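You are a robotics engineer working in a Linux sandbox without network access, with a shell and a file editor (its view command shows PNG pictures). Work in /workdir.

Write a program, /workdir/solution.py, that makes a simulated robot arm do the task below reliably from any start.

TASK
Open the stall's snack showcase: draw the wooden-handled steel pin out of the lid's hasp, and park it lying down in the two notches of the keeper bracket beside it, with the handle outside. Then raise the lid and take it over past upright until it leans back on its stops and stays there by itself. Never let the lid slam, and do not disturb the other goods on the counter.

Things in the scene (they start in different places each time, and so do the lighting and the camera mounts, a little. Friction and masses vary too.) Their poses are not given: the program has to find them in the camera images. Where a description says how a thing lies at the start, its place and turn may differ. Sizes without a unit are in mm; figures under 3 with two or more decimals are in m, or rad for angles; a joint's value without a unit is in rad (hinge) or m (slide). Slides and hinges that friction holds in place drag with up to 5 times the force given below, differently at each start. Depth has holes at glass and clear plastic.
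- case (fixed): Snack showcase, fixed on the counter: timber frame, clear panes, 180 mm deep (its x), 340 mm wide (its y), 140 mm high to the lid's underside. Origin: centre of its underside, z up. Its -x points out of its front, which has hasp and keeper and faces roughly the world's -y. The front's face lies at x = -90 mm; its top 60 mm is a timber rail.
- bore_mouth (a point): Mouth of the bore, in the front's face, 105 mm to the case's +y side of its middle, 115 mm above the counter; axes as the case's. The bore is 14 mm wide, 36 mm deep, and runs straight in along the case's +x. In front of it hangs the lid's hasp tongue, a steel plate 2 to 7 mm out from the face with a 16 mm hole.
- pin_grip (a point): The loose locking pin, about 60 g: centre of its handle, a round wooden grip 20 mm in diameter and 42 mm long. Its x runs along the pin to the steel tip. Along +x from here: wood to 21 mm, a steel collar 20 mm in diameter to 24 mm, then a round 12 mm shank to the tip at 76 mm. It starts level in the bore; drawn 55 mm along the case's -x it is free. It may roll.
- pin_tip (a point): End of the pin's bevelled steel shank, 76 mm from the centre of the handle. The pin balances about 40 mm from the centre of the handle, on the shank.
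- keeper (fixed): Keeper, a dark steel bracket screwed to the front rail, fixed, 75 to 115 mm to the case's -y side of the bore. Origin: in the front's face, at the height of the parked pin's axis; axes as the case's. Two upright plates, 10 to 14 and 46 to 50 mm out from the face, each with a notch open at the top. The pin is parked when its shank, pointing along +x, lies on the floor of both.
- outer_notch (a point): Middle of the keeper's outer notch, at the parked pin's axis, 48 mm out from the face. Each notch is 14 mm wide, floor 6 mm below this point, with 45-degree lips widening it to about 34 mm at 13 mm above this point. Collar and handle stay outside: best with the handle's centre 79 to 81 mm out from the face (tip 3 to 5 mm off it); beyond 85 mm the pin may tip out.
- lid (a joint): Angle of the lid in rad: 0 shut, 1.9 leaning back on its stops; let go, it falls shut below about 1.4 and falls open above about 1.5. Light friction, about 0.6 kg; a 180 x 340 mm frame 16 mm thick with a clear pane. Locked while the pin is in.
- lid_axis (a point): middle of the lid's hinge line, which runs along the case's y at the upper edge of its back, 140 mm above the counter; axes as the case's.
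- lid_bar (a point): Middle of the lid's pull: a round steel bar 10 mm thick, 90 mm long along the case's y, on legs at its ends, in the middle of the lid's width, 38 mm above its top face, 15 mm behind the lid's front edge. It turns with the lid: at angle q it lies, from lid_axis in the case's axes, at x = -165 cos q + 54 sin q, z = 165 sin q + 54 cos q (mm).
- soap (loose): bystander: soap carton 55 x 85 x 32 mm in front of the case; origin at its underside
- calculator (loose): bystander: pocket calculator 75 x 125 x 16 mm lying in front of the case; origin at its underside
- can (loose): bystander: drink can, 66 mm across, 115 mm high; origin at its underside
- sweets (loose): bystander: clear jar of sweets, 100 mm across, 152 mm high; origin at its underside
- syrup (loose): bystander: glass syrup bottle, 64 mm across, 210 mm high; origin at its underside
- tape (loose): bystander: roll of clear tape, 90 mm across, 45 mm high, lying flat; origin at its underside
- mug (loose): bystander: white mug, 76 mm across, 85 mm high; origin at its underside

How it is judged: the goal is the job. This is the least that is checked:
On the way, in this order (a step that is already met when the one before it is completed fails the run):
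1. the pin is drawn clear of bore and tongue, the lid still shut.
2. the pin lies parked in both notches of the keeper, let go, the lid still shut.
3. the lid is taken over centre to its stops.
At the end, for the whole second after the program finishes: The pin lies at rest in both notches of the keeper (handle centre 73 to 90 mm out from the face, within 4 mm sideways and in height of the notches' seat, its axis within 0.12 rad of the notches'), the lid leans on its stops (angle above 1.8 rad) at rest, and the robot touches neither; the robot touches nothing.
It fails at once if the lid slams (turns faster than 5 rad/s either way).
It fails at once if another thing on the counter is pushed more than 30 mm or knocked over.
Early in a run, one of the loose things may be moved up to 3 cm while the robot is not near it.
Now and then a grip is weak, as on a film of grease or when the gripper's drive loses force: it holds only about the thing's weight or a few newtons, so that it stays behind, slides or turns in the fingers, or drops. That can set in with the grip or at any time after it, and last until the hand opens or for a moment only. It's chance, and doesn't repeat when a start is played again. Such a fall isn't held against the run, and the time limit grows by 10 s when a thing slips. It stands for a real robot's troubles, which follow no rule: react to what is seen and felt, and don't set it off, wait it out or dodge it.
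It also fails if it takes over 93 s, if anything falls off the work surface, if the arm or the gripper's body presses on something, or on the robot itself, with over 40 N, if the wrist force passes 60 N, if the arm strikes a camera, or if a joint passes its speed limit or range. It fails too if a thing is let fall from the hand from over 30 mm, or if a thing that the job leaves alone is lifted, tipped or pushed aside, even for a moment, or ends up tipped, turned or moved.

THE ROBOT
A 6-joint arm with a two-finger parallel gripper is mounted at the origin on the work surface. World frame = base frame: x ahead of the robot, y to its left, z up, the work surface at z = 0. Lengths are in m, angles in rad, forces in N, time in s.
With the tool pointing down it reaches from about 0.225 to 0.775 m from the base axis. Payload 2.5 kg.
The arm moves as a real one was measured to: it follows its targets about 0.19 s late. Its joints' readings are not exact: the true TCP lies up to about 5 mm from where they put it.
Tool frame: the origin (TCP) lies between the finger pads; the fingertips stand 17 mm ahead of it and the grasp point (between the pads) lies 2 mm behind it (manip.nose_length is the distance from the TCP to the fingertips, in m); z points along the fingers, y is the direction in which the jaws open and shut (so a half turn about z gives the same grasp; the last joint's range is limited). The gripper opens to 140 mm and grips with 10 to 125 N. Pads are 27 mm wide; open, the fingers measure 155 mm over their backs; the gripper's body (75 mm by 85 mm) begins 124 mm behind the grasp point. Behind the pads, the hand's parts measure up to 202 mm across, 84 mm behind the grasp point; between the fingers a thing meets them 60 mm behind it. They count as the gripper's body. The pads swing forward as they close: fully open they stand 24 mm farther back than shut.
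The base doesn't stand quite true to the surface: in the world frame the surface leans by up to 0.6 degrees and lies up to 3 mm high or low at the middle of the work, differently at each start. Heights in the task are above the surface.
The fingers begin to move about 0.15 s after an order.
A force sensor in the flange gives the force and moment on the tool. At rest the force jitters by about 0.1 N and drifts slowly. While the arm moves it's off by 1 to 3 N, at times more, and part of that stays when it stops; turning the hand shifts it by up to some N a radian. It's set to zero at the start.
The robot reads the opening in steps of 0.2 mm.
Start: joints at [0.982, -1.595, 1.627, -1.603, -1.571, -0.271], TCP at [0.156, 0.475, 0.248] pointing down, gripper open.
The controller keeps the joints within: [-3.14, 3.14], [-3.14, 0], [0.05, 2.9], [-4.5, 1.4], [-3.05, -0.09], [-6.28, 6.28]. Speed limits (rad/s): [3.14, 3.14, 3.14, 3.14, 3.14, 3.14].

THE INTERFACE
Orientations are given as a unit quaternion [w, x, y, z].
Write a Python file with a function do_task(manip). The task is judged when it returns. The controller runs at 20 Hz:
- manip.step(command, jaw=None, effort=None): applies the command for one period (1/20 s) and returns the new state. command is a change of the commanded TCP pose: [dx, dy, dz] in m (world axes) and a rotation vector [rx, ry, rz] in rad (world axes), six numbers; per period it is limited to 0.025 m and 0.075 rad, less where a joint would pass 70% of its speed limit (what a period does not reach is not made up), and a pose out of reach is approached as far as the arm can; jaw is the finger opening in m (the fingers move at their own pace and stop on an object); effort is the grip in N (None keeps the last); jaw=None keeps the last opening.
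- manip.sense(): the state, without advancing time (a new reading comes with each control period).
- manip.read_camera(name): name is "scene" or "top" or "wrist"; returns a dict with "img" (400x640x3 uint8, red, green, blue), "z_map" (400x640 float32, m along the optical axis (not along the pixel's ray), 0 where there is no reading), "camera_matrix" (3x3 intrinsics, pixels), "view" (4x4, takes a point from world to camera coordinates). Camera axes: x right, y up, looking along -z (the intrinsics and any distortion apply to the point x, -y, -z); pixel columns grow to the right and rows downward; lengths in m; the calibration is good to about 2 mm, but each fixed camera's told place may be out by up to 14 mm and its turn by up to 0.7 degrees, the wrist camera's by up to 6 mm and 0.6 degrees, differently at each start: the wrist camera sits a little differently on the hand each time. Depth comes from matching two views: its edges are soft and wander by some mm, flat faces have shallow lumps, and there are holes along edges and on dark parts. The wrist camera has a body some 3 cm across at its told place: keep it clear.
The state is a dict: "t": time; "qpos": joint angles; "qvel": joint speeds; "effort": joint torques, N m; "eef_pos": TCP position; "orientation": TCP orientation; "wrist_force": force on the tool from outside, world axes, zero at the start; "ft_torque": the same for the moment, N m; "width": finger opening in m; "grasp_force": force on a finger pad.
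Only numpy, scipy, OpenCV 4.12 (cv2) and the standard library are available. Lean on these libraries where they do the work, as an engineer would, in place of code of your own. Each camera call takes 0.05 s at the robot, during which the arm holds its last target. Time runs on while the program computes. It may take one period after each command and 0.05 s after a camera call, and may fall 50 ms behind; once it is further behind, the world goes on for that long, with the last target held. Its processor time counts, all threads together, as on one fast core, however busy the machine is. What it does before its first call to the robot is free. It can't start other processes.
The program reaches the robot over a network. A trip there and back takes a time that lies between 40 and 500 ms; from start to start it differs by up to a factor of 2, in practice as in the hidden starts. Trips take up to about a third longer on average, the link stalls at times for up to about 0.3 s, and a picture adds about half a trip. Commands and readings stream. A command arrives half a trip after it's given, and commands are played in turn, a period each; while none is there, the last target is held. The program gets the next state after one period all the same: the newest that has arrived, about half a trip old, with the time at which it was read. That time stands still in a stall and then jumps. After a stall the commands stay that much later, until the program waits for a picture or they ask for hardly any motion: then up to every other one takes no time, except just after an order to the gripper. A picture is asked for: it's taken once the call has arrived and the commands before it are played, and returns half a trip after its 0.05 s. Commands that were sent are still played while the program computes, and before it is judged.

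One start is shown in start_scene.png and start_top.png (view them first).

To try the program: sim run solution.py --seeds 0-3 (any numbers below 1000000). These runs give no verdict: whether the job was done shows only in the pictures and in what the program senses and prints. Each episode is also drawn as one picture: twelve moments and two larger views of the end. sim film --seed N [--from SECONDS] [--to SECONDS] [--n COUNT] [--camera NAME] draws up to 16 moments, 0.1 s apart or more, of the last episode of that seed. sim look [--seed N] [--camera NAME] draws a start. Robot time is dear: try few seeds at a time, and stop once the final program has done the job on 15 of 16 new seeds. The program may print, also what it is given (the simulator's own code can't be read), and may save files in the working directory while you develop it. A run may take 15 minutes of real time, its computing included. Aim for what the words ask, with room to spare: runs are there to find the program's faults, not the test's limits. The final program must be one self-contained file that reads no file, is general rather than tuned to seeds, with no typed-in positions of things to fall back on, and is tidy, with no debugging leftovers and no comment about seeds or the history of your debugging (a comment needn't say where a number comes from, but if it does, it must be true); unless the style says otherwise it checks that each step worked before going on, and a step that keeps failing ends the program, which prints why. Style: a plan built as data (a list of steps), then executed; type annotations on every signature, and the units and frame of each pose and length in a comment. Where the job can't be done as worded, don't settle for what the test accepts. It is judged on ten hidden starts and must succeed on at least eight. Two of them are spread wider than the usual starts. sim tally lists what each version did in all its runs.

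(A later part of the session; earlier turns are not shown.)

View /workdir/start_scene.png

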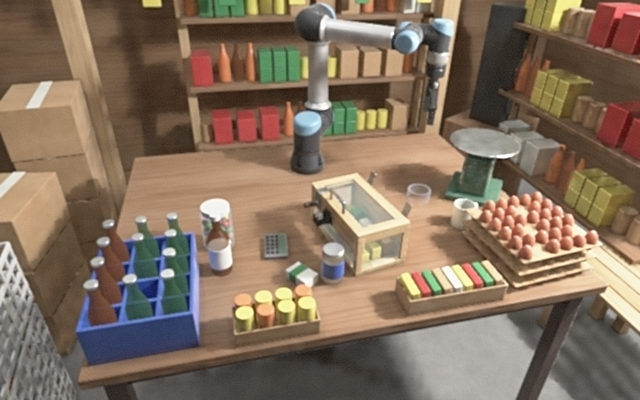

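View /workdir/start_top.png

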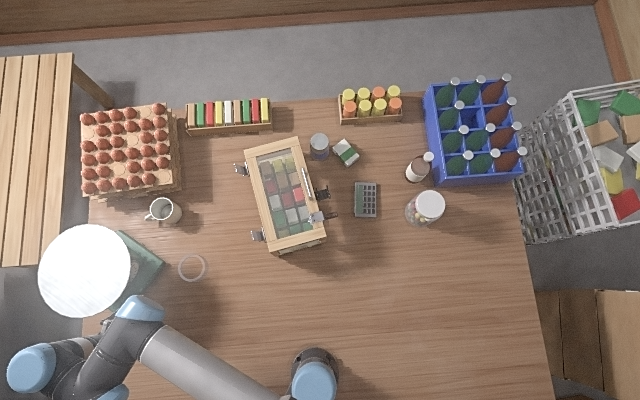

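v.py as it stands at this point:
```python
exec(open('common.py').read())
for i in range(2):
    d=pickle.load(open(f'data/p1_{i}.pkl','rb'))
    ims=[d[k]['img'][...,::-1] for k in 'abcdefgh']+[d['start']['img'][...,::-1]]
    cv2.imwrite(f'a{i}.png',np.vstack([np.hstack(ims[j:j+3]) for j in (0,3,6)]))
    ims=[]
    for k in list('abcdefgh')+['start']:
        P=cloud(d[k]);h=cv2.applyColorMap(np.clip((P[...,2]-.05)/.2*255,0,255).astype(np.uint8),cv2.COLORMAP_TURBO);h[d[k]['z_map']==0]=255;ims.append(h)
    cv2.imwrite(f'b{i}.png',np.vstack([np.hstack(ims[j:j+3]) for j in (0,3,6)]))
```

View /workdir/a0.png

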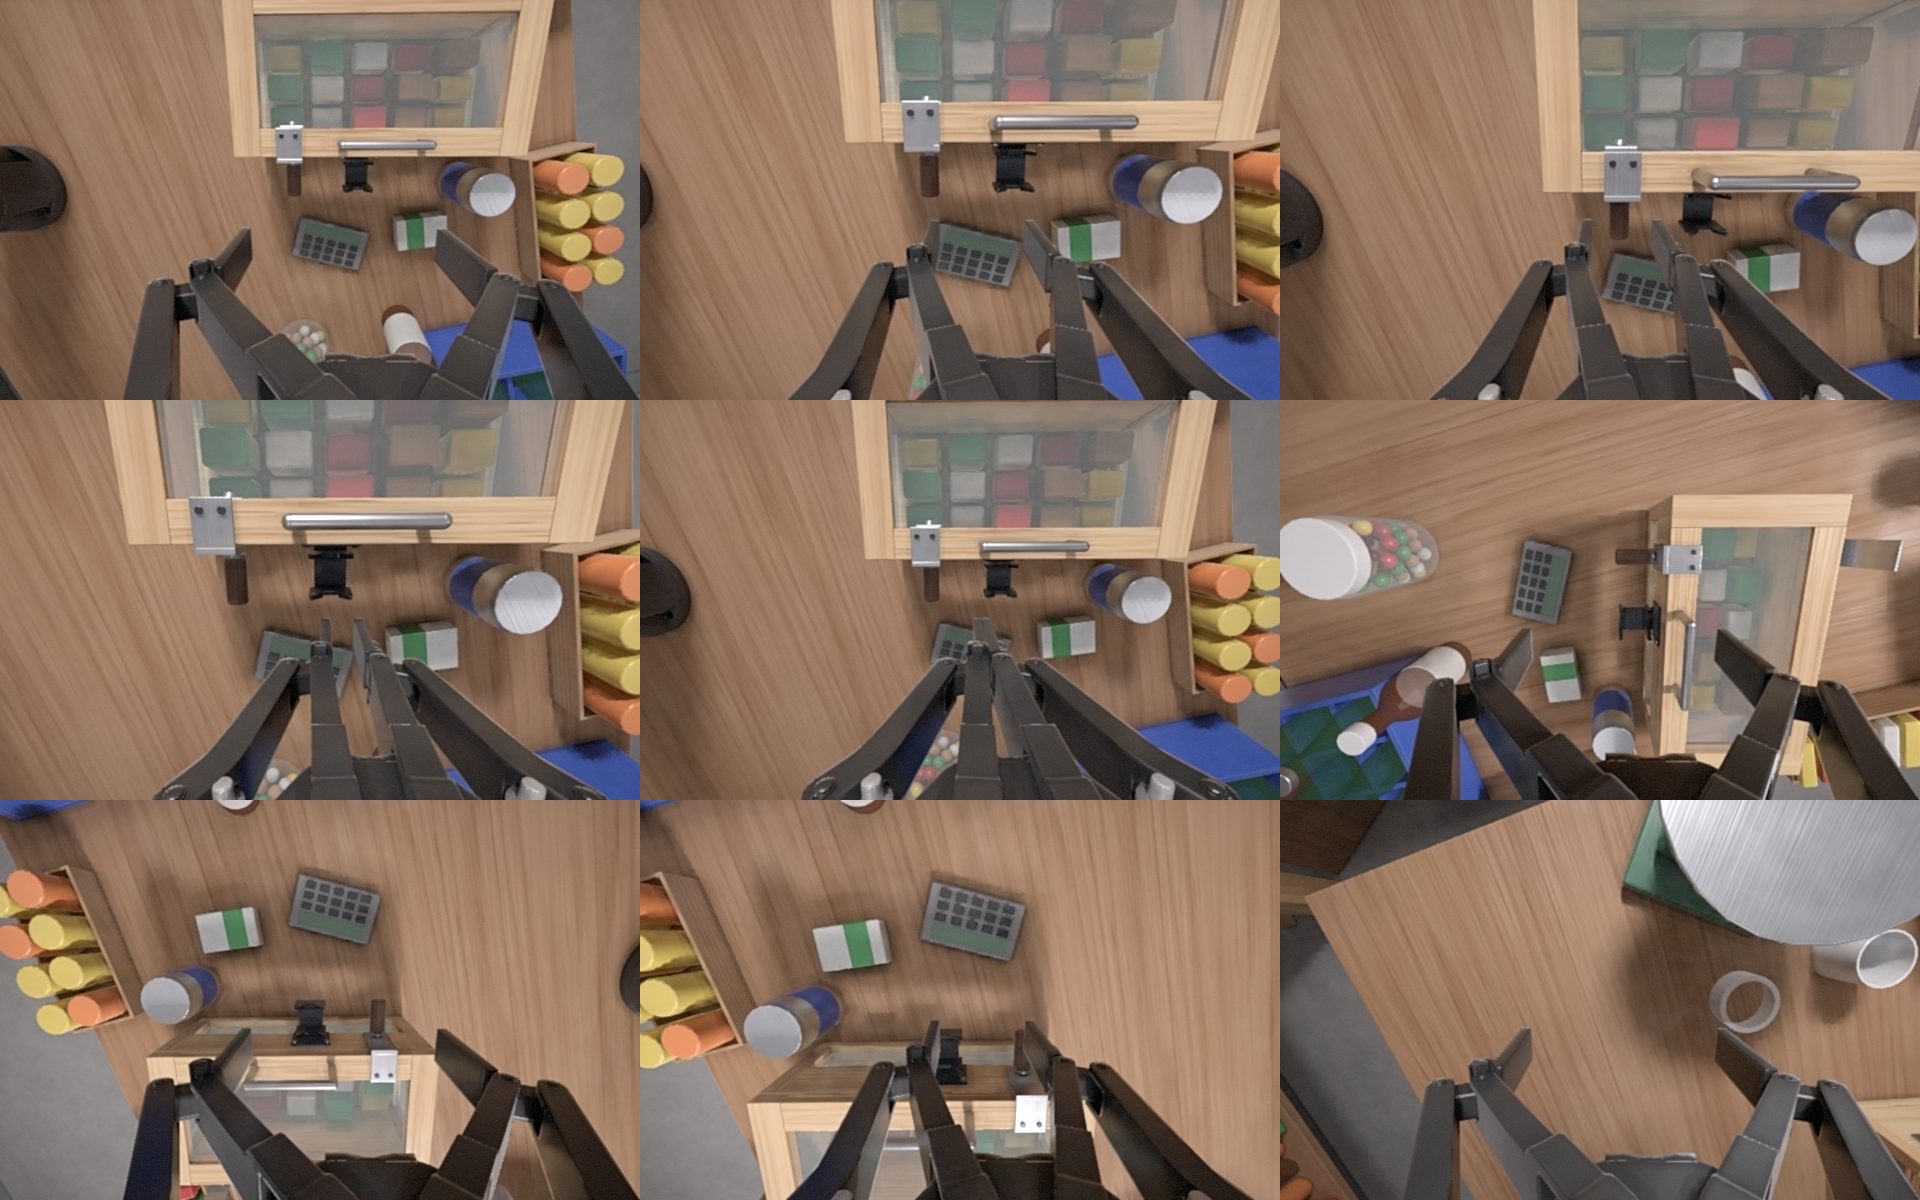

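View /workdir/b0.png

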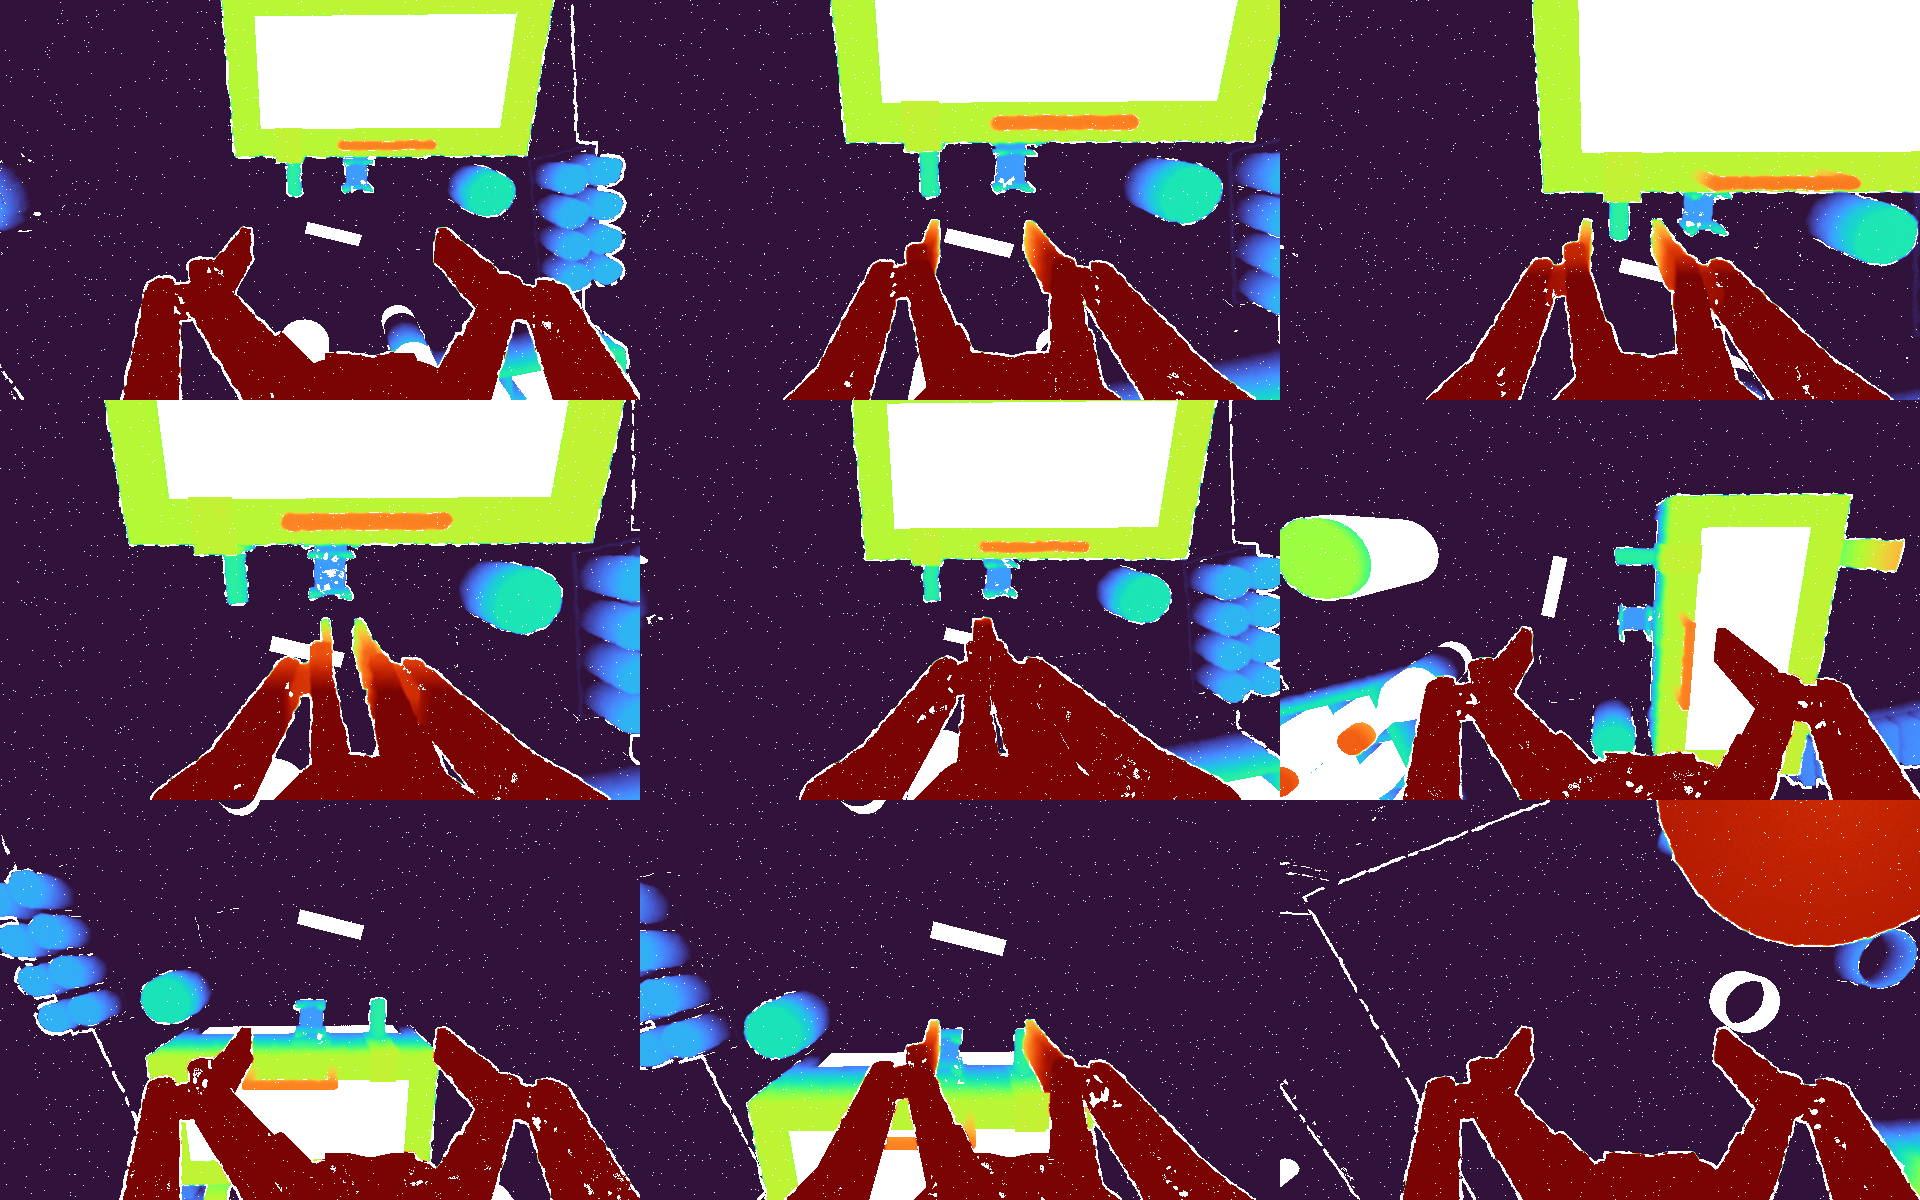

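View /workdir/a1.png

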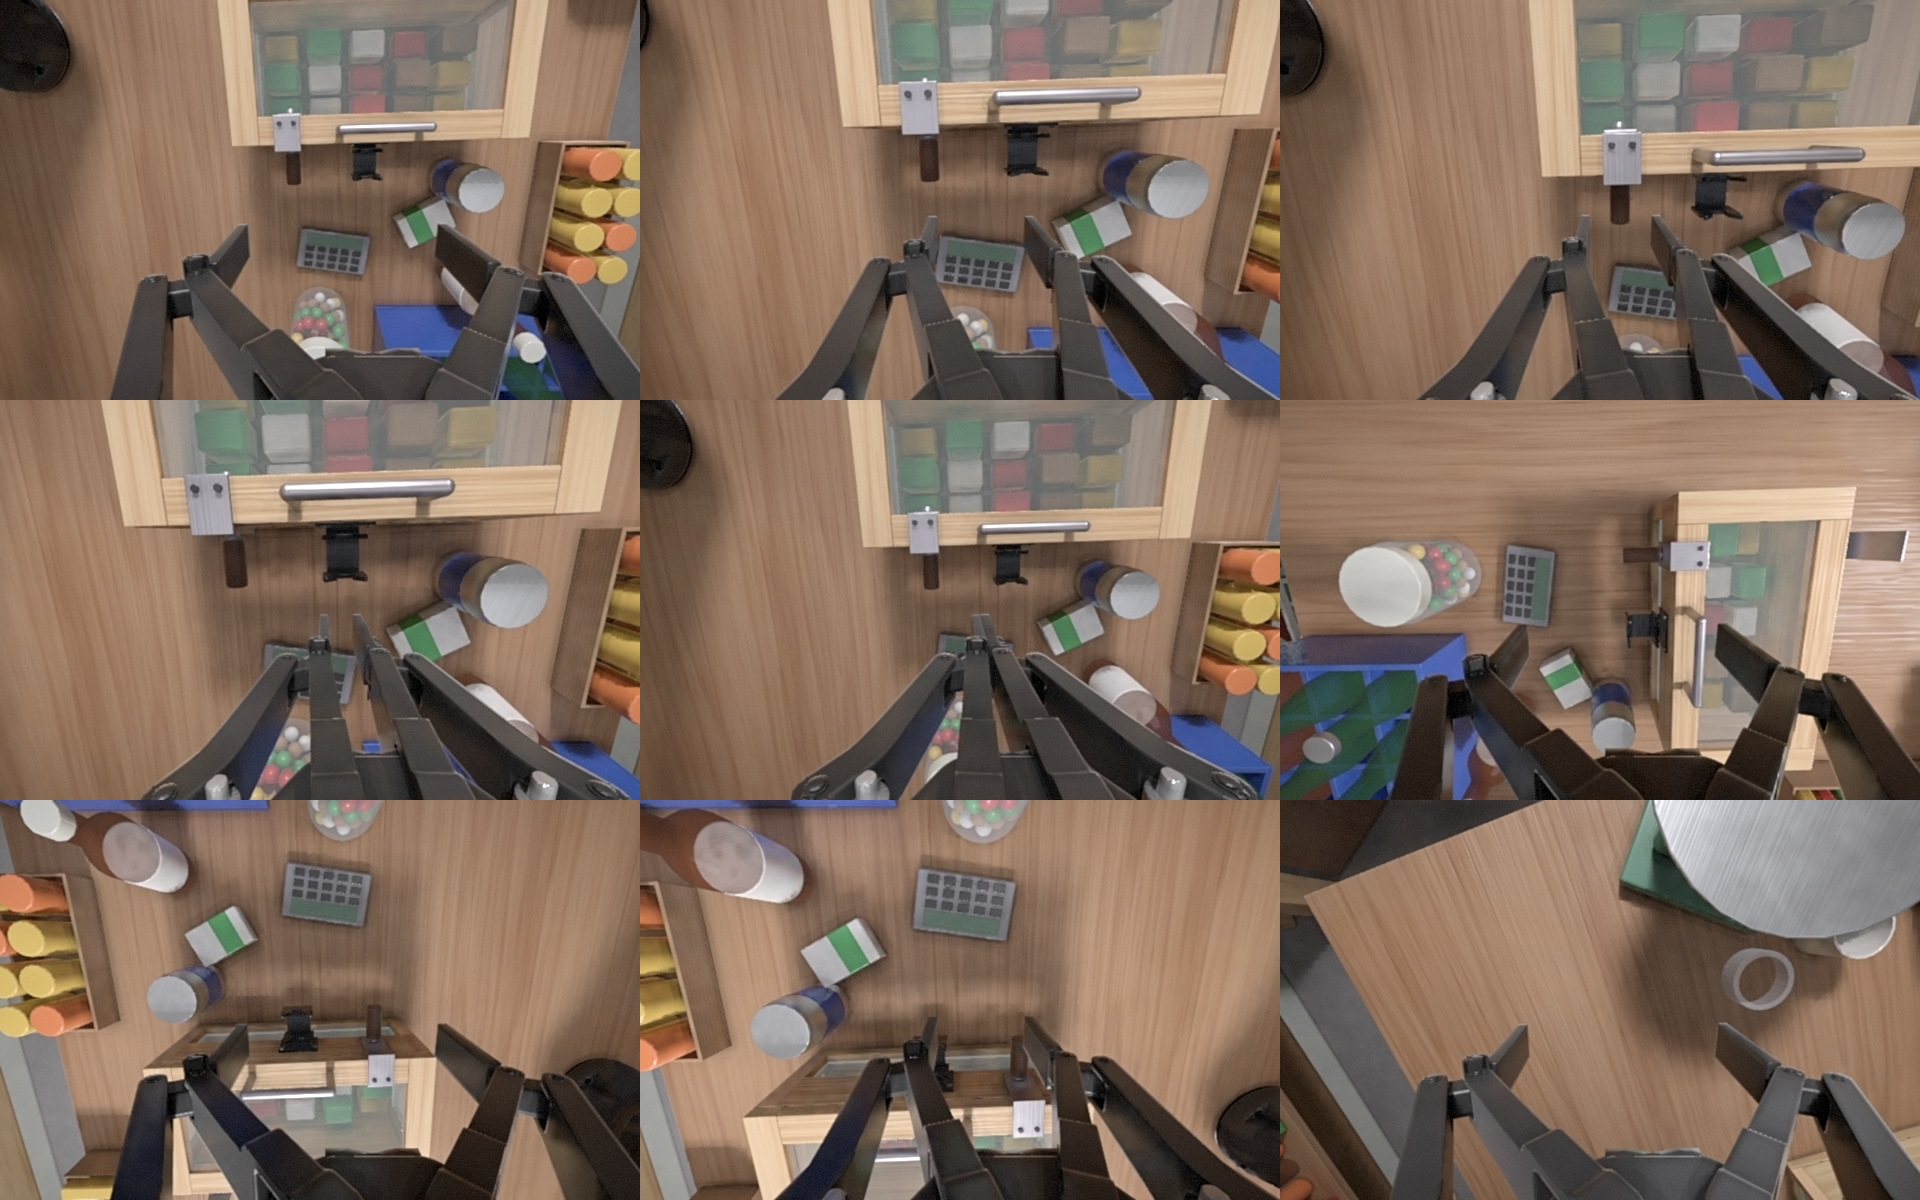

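```bash
cd /workdir; python3 -c "import matplotlib" ; cat >> common.py <<'E'
def rot(s): return Rot.from_quat(s['orientation'],scalar_first=True)
def scat(P,ax,lim,scale,col,clim):
    W=int((lim[1]-lim[0])*scale);H=int((lim[3]-lim[2])*scale)
    im=np.full((H,W,3),255,np.uint8)
    for g in np.arange(np.ceil(lim[0]/10)*10,lim[1],10):
        x=int((g-lim[0])*scale);cv2.line(im,(x,0),(x,H),(215,215,215));cv2.putText(im,'%d'%g,(x,10),0,.3,(0,0,0))
    for g in np.arange(np.ceil(lim[2]/10)*10,lim[3],10):
        y=int((lim[3]-g)*scale);cv2.line(im,(0,y),(W,y),(215,215,215));cv2.putText(im,'%d'%g,(0,y),0,.3,(0,0,0))
    c=cv2.applyColorMap(np.clip((P[:,col]-clim[0])/(clim[1]-clim[0])*255,0,255).astype(np.uint8)[:,None],cv2.COLORMAP_TURBO)[:,0]
    for p,k in zip(P,c):
        cv2.circle(im,(int((p[ax[0]]-lim[0])*scale),int((lim[3]-p[ax[1]])*scale)),1,tuple(map(int,k)),-1)
    return im
E
cat > v.py <<'E'
exec(open('common.py').read())
rows=[];crops=[]
for i in range(2):
    d=pickle.load(open(f'data/p1_{i}.pkl','rb')); xy,yaw=d['coarse']
    c=d['d']; P=cloud(c)[c['z_map']>0]; Q=Rot.from_euler('z',-yaw).apply(P-np.r_[xy,0])*1000
    Q=Q[(Q[:,2]>60)&(Q[:,0]>-165)&(Q[:,0]<-50)&(Q[:,1]>-60)&(Q[:,1]<140)&(Q[:,2]<210)]
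    rows.append(np.hstack([scat(Q,(1,0),(-60,140,-170,-50),4,2,(80,200)),scat(Q[Q[:,0]<-100],(1,2),(-30,130,60,180),4,0,(-160,-100)),scat(Q[Q[:,1]<60],(0,2),(-160,-50,80,200),4,1,(-20,40))]))
    crops.append(np.hstack([cv2.resize(d['d']['img'][110:220,270:400,::-1],None,fx=5,fy=5,interpolation=cv2.INTER_CUBIC),cv2.resize(d['g']['img'][170:280,250:410,::-1],None,fx=5,fy=5,interpolation=cv2.INTER_CUBIC)]))
cv2.imwrite('a0.png',np.vstack(rows))
cv2.imwrite('a1.png',(255*(np.vstack(crops)/255)**.6).astype(np.uint8))
rows=[]
for i in range(2):
    d=pickle.load(open(f'data/p1_{i}.pkl','rb'))
    r=[]
    for k in 'ab':
        c=d[k]; P=cloud(c)[c['z_map']>0]; Q=rot(c['s']).inv().apply(P-c['s']['eef_pos'])*1000
        Q=Q[(Q[:,2]<25)&(Q[:,2]>-130)&(abs(Q[:,0])<45)]
        r+= [scat(Q,(1,2),(-110,110,-130,30),3,0,(-20,30)),scat(Q,(0,2),(-40,45,-130,30),3,1,(-100,100))]
    rows.append(np.hstack(r))
cv2.imwrite('b0.png',np.vstack(rows))
E
python3 v.py
```

View /workdir/a0.png

View /workdir/a1.png

View /workdir/b0.png

```text
Traceback (most recent call last):
  File "<string>", line 1, in <module>
    import matplotlib
ModuleNotFoundError: No module named 'matplotlib'
```

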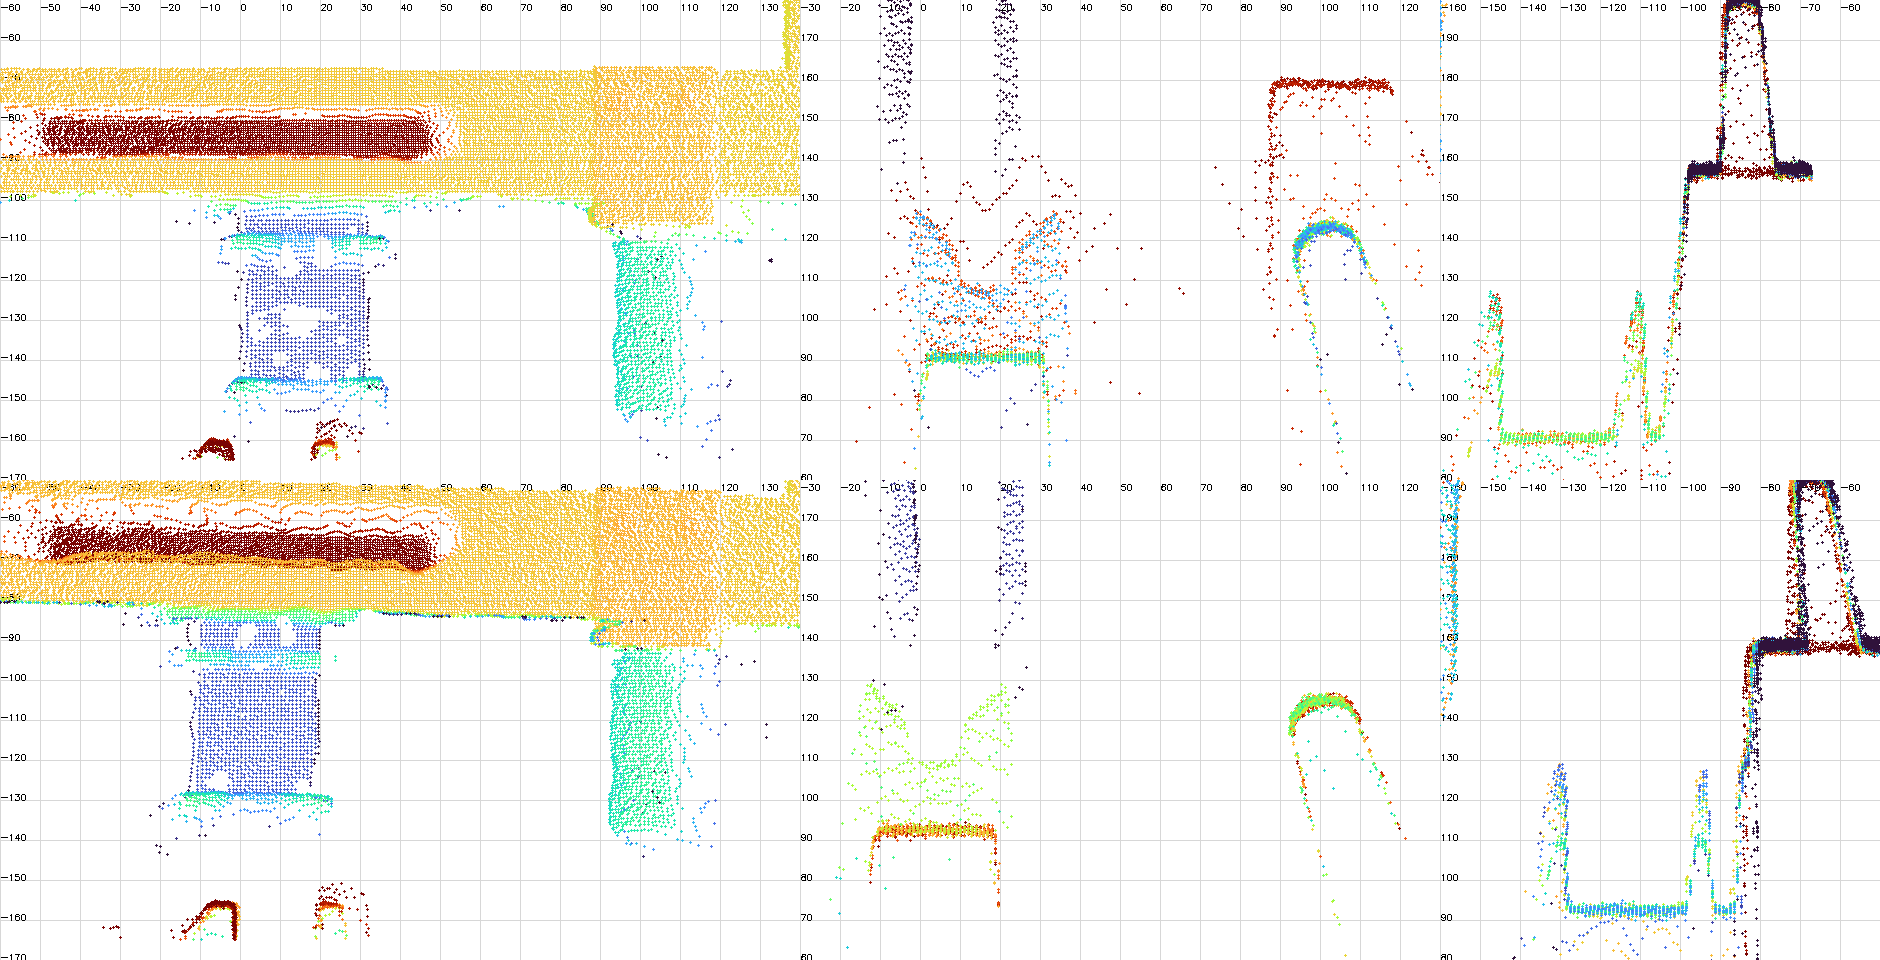

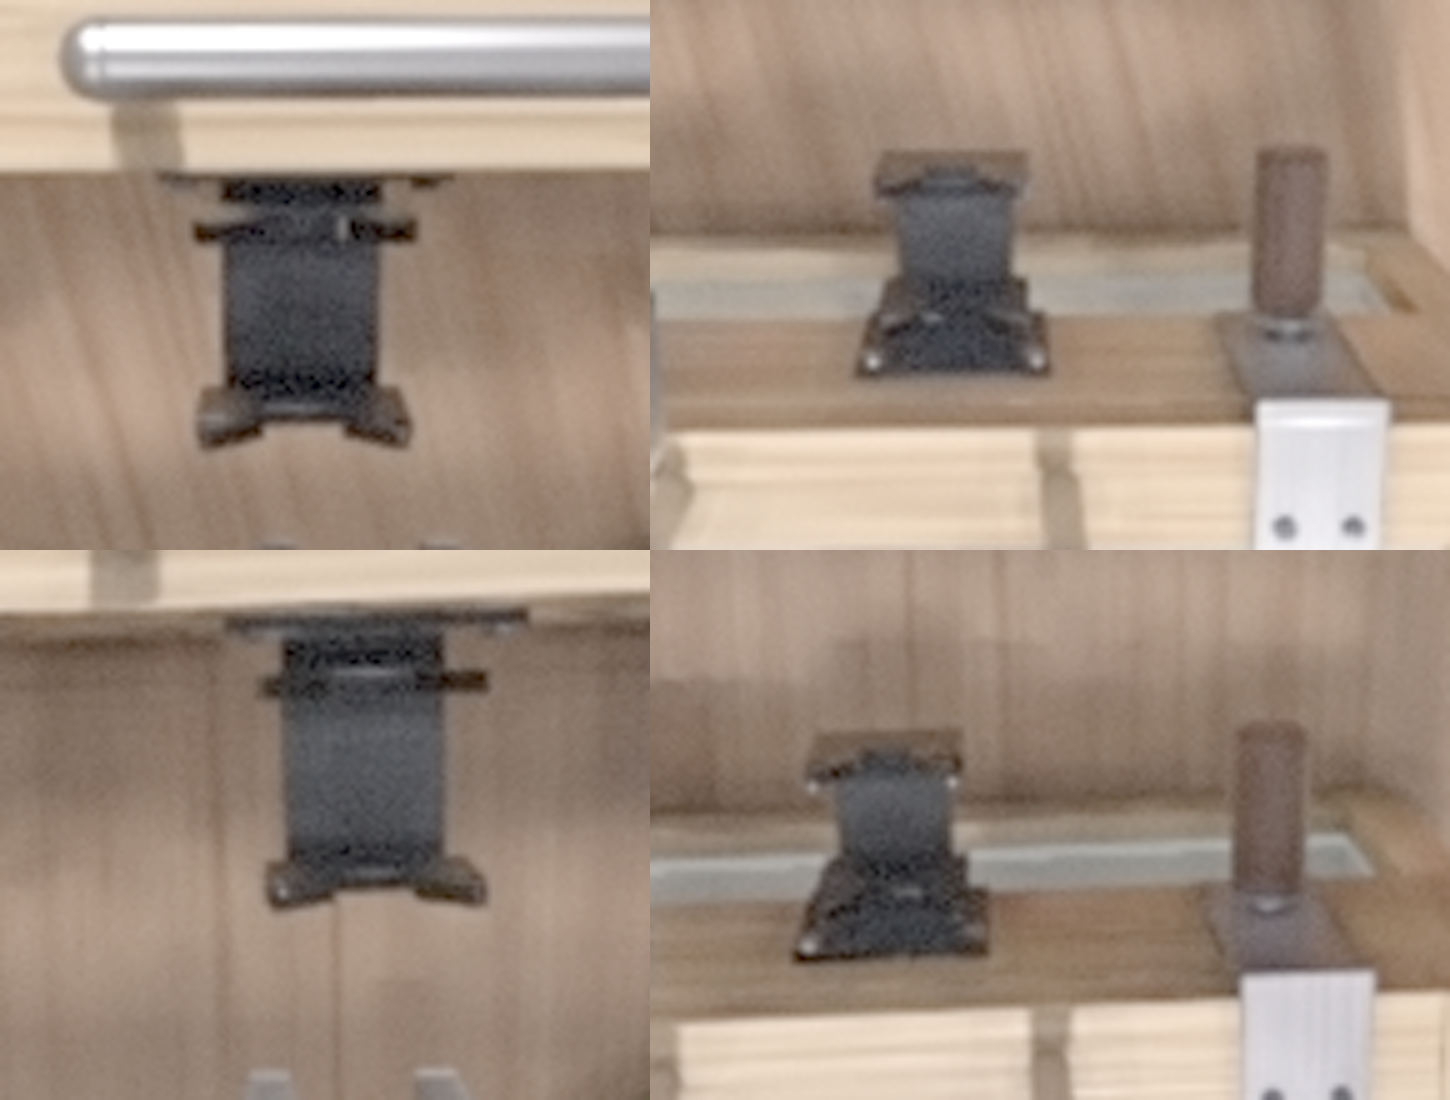

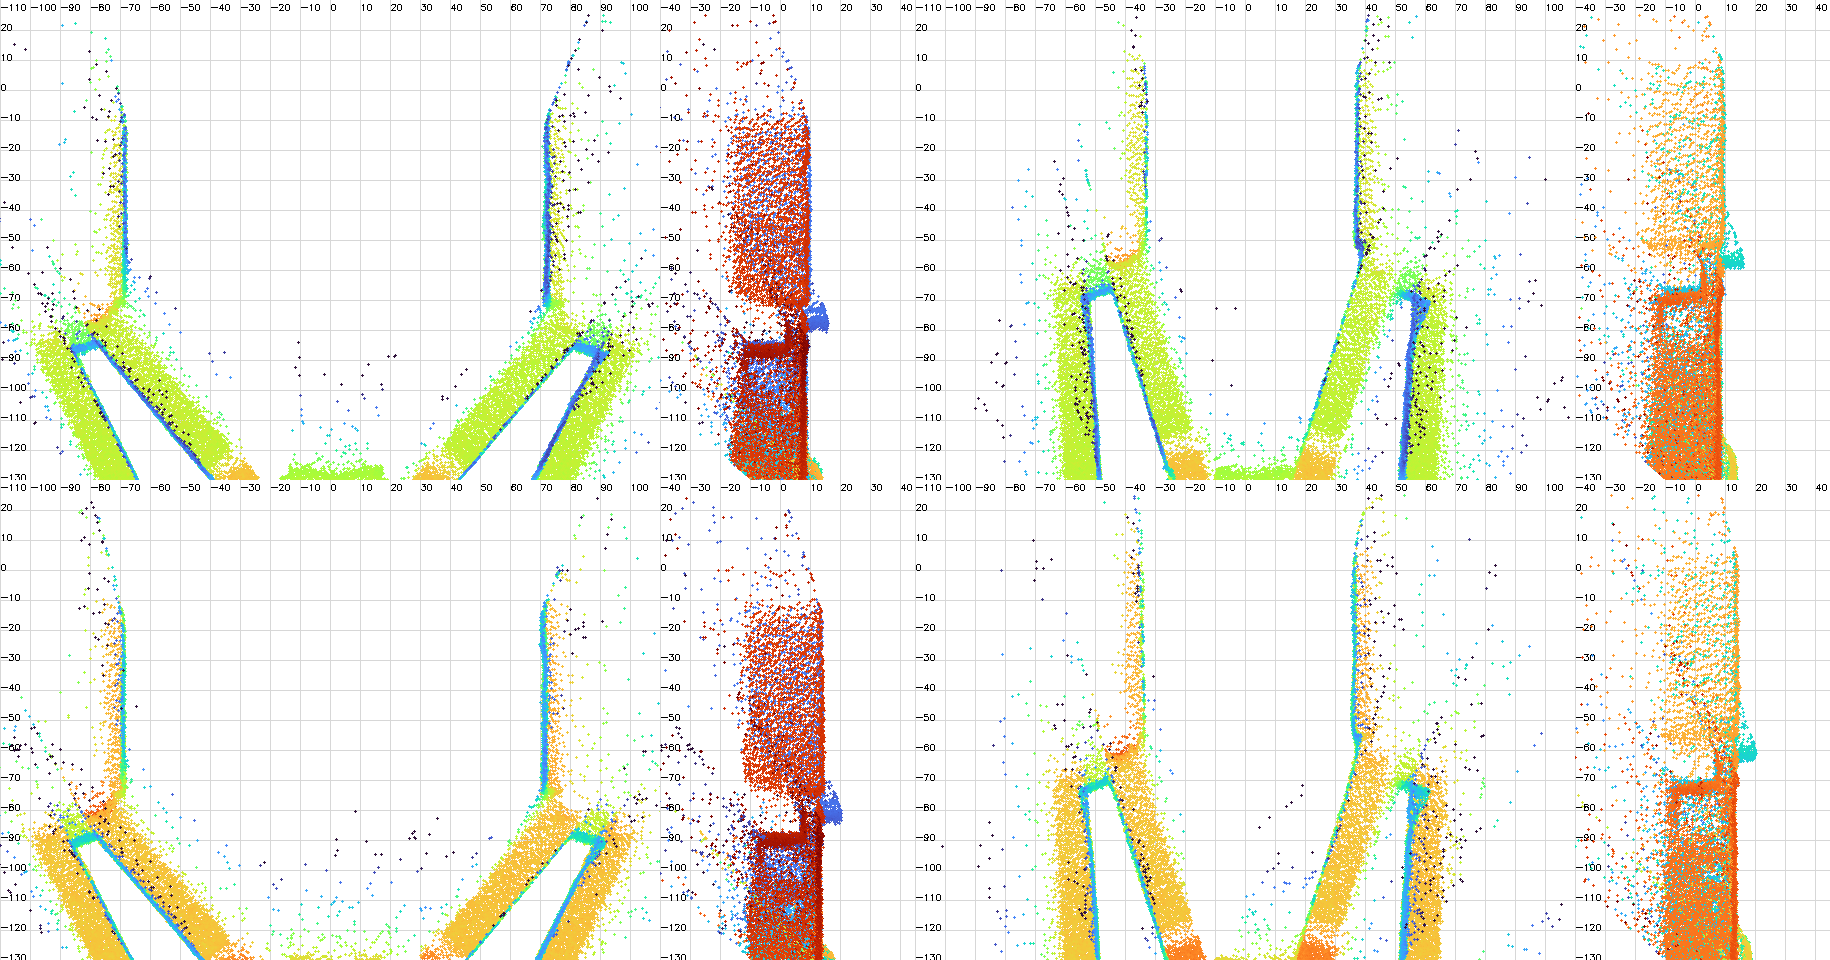

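```bash
cd /workdir; cat > v.py <<'E'
exec(open('common.py').read())
np.set_printoptions(precision=2,suppress=True,linewidth=160)
from scipy.optimize import least_squares
def smooth(z,tol=.004):
    k=np.ones((3,3),np.uint8); zz=np.where(z>0,z,cv2.medianBlur(z,3))
    return (z>0)&(cv2.dilate(zz,k)-cv2.erode(zz,k)<tol)
def plane(Q,ax):
    o=[i for i in range(3) if i!=ax]; A=np.c_[np.ones(len(Q)),Q[:,o]-Q[:,o].mean(0)]
    r=least_squares(lambda p:A@p-Q[:,ax],[np.median(Q[:,ax]),0,0],loss='cauchy',f_scale=.4); return r.x*[1,57.3,57.3],Q[:,o].mean(0),len(Q)
S=[]
for f,ks in (('p0_0',['wrist']),('p0_1',['wrist']),('p1_0',['start','a','g']),('p1_1',['start','a','g'])):
    d=pickle.load(open(f'data/{f}.pkl','rb'))
    for k in ks:
        c=d[k]; s=c.get('s',d.get('s')); P=cloud(c)[smooth(c['z_map'],.012)]; Q=rot(s).inv().apply(P-s['eef_pos'])*1000
        Q=Q[(Q[:,2]<25)&(Q[:,2]>-160)&(abs(Q[:,0])<45)]
        if k in('wrist','start'):S.append(Q)
        print(f,k)
        for sg in(-1,1):
            y=Q[:,1]*sg
            a=plane(Q[(abs(y-70)<8)&(Q[:,2]>-62)&(Q[:,2]<-22)&(abs(Q[:,0])<6)],1)
            b=plane(Q[(y>30)&(Q[:,2]>-115)&(Q[:,2]<-95)&(Q[:,0]>4)],0)
            print('  pad',*a,' link',*b)
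im=[np.hstack([scat(Q[Q[:,0]<Q[:,0].mean()-2],(1,2),(-110,110,-160,0),4,0,(-20,30)),scat(Q,(1,0),(-110,110,-30,130),4,2,(-160,0))]) for Q in S[:2]]
cv2.imwrite('a0.png',np.vstack(im))
for i in range(2):
    d=pickle.load(open(f'data/p1_{i}.pkl','rb')); xy,yaw=d['coarse']
    for k in 'abdefg':
        c=d[k]; z=c['z_map'];Q=(Rot.from_euler('z',-yaw).apply(cloud(c).reshape(-1,3)-np.r_[xy,0])*1000).reshape(400,640,3); ok=smooth(z)
        top=ok&(abs(Q[...,2]-157)<8)&(abs(Q[...,0])<110)&(abs(Q[...,1])<190)
        tb=ok&(abs(Q[...,2])<10)&(abs(Q[...,0]+100)<250)&(abs(Q[...,1])<300)
        bar=ok&(abs(Q[...,2]-198)<7)&(abs(Q[...,0]+75)<30)&(abs(Q[...,1])<70)
        print(i,k,'lid',*plane(Q[top][::5],2),'table',*plane(Q[tb][::20],2),'bar',np.median(Q[bar],0), np.percentile(Q[bar][:,1],[2,98]).mean() if bar.any() else 0)
E
python3 v.py
```

View /workdir/a0.png

```text
p0_0 wrist
  pad [-73.17   0.98  -1.1 ] [ -0.11 -43.79] 367  link [9.75 0.57 0.11] [ -72.41 -105.53] 1574
  pad [67.15 -1.78  0.62] [ -0.05 -44.06] 524  link [10.44  0.21  0.39] [  66.19 -106.07] 2142
p0_1 wrist
  pad [-67.18  -0.59  -0.23] [  0.   -44.32] 344  link [8.87 0.64 0.01] [ -66.43 -105.93] 2172
  pad [72.78 -0.8  -0.92] [ -0.09 -44.1 ] 607  link [ 9.74  0.26 -0.01] [  72.97 -105.81] 2084
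p1_0 start
  pad [-68.44   2.78   0.54] [ -0.14 -44.03] 346  link [7.78 0.38 0.03] [ -65.92 -105.9 ] 2158
  pad [72.32 -0.08 -0.07] [  0.11 -44.11] 588  link [ 7.57 -0.09 -0.34] [  70.03 -106.08] 2124
p1_0 a
  pad [-68.44   0.14   0.49] [ -0.06 -44.57] 364  link [ 7.86  0.09 -0.12] [ -65.74 -105.9 ] 2149
  pad [72.27  0.27  0.11] [  0.15 -43.78] 581  link [ 7.64 -0.01 -0.8 ] [  70.46 -105.87] 2100
p1_0 g
  pad [-68.36   1.     0.95] [ -0.3  -44.58] 373  link [ 7.79  0.11 -0.1 ] [ -65.44 -105.81] 2194
  pad [72.38 -0.72  0.22] [  0.02 -44.21] 563  link [ 7.57  0.02 -0.29] [  70.47 -105.9 ] 2085
p1_1 start
  pad [-68.82  -1.43  -0.46] [  0.13 -43.8 ] 350  link [12.42  0.19 -0.22] [ -68.51 -105.89] 2288
  pad [71.49  0.8   0.49] [  0.01 -43.54] 575  link [12.78  0.12 -0.22] [  72.43 -105.94] 2174
p1_1 a
  pad [-68.82  -0.24   0.47] [  0.18 -44.09] 360  link [12.51  0.34 -0.26] [ -68.69 -105.81] 2274
  pad [71.52  0.07  0.11] [  0.09 -43.67] 577  link [12.83 -0.05  0.07] [  72.36 -105.8 ] 2167
p1_1 g
  pad [-68.78   0.41  -0.49] [  0.2  -44.27] 346  link [12.44  0.2   0.05] [ -68.06 -106.08] 2337
  pad [71.58 -0.94  0.21] [  0.04 -43.7 ] 550  link [12.79 -0.03 -0.38] [  72.05 -106.05] 2127
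0 a lid [157.82   0.31  -0.66] [-16.47  -2.18] 3251 table [-0.67  0.35 -0.64] [-154.48   90.83] 1426 bar [-83.69   2.25 200.13] -1.4252730678143912
0 b lid [157.79   0.23  -0.63] [-60.75  -3.53] 4122 table [-0.33  0.32 -0.62] [-176.58   79.58] 2009 bar [-84.02  -0.45 200.24] -0.2526834690579598
0 d lid [157.53   0.21  -0.65] [-65.31  -2.27] 5190 table [-0.55  0.35 -0.64] [-203.75   63.36] 2116 bar [-84.32  -0.67 199.99] -0.900543456545428
0 e lid [157.72   0.24  -0.65] [-39.82  -3.42] 3054 table [-0.72  0.33 -0.61] [-170.79   91.67] 1606 bar [-83.27  -0.34 200.15] -1.5712110375365675
0 f lid [157.77   0.61  -0.47] [-2.75 68.32] 2939 table [-0.92  0.59 -0.44] [-149.43  150.23] 2423 bar [-77.8    0.49 200.15] -1.7196625913006933
0 g lid [157.24   0.42  -0.23] [-44.17  45.84] 1420 table [-0.53  0.41 -0.24] [-222.1   24.2] 2527 bar [-76.99   2.43 199.53] 2.8169982511797436
1 a lid [158.1   -0.23  -0.63] [-27.48   0.75] 2451 table [ 1.84 -0.24 -0.65] [-149.39   54.  ] 1688 bar [-66.29   2.   200.81] 0.116107006811216
1 b lid [158.22  -0.31  -0.63] [-51.35   1.35] 3943 table [ 1.87 -0.28 -0.62] [-162.4    57.74] 2297 bar [-66.94  -0.05 200.83] 0.5234598069218066
1 d lid [158.35  -0.31  -0.62] [-55.82   2.56] 4941 table [ 2.23 -0.24 -0.63] [-184.25   41.59] 2588 bar [-67.39  -0.07 200.95] -0.3138678855831891
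1 e lid [158.16  -0.32  -0.63] [-32.89   2.  ] 2886 table [ 1.75 -0.23 -0.63] [-158.54   67.51] 1831 bar [-66.73   0.99 200.9 ] -0.046761231935693814
1 f lid [156.74  -0.38  -1.2 ] [ 4.86 70.64] 2975 table [-0.05 -0.37 -1.17] [-151.1   146.77] 2444 bar [-67.47   5.5  200.96] 2.7039123105794403
1 g lid [158.66   0.09  -1.27] [-33.93  43.99] 1382 table [ 2.12  0.14 -1.27] [-208.44   31.65] 2492 bar [-68.93   3.34 201.72] 1.6319364064074549
```

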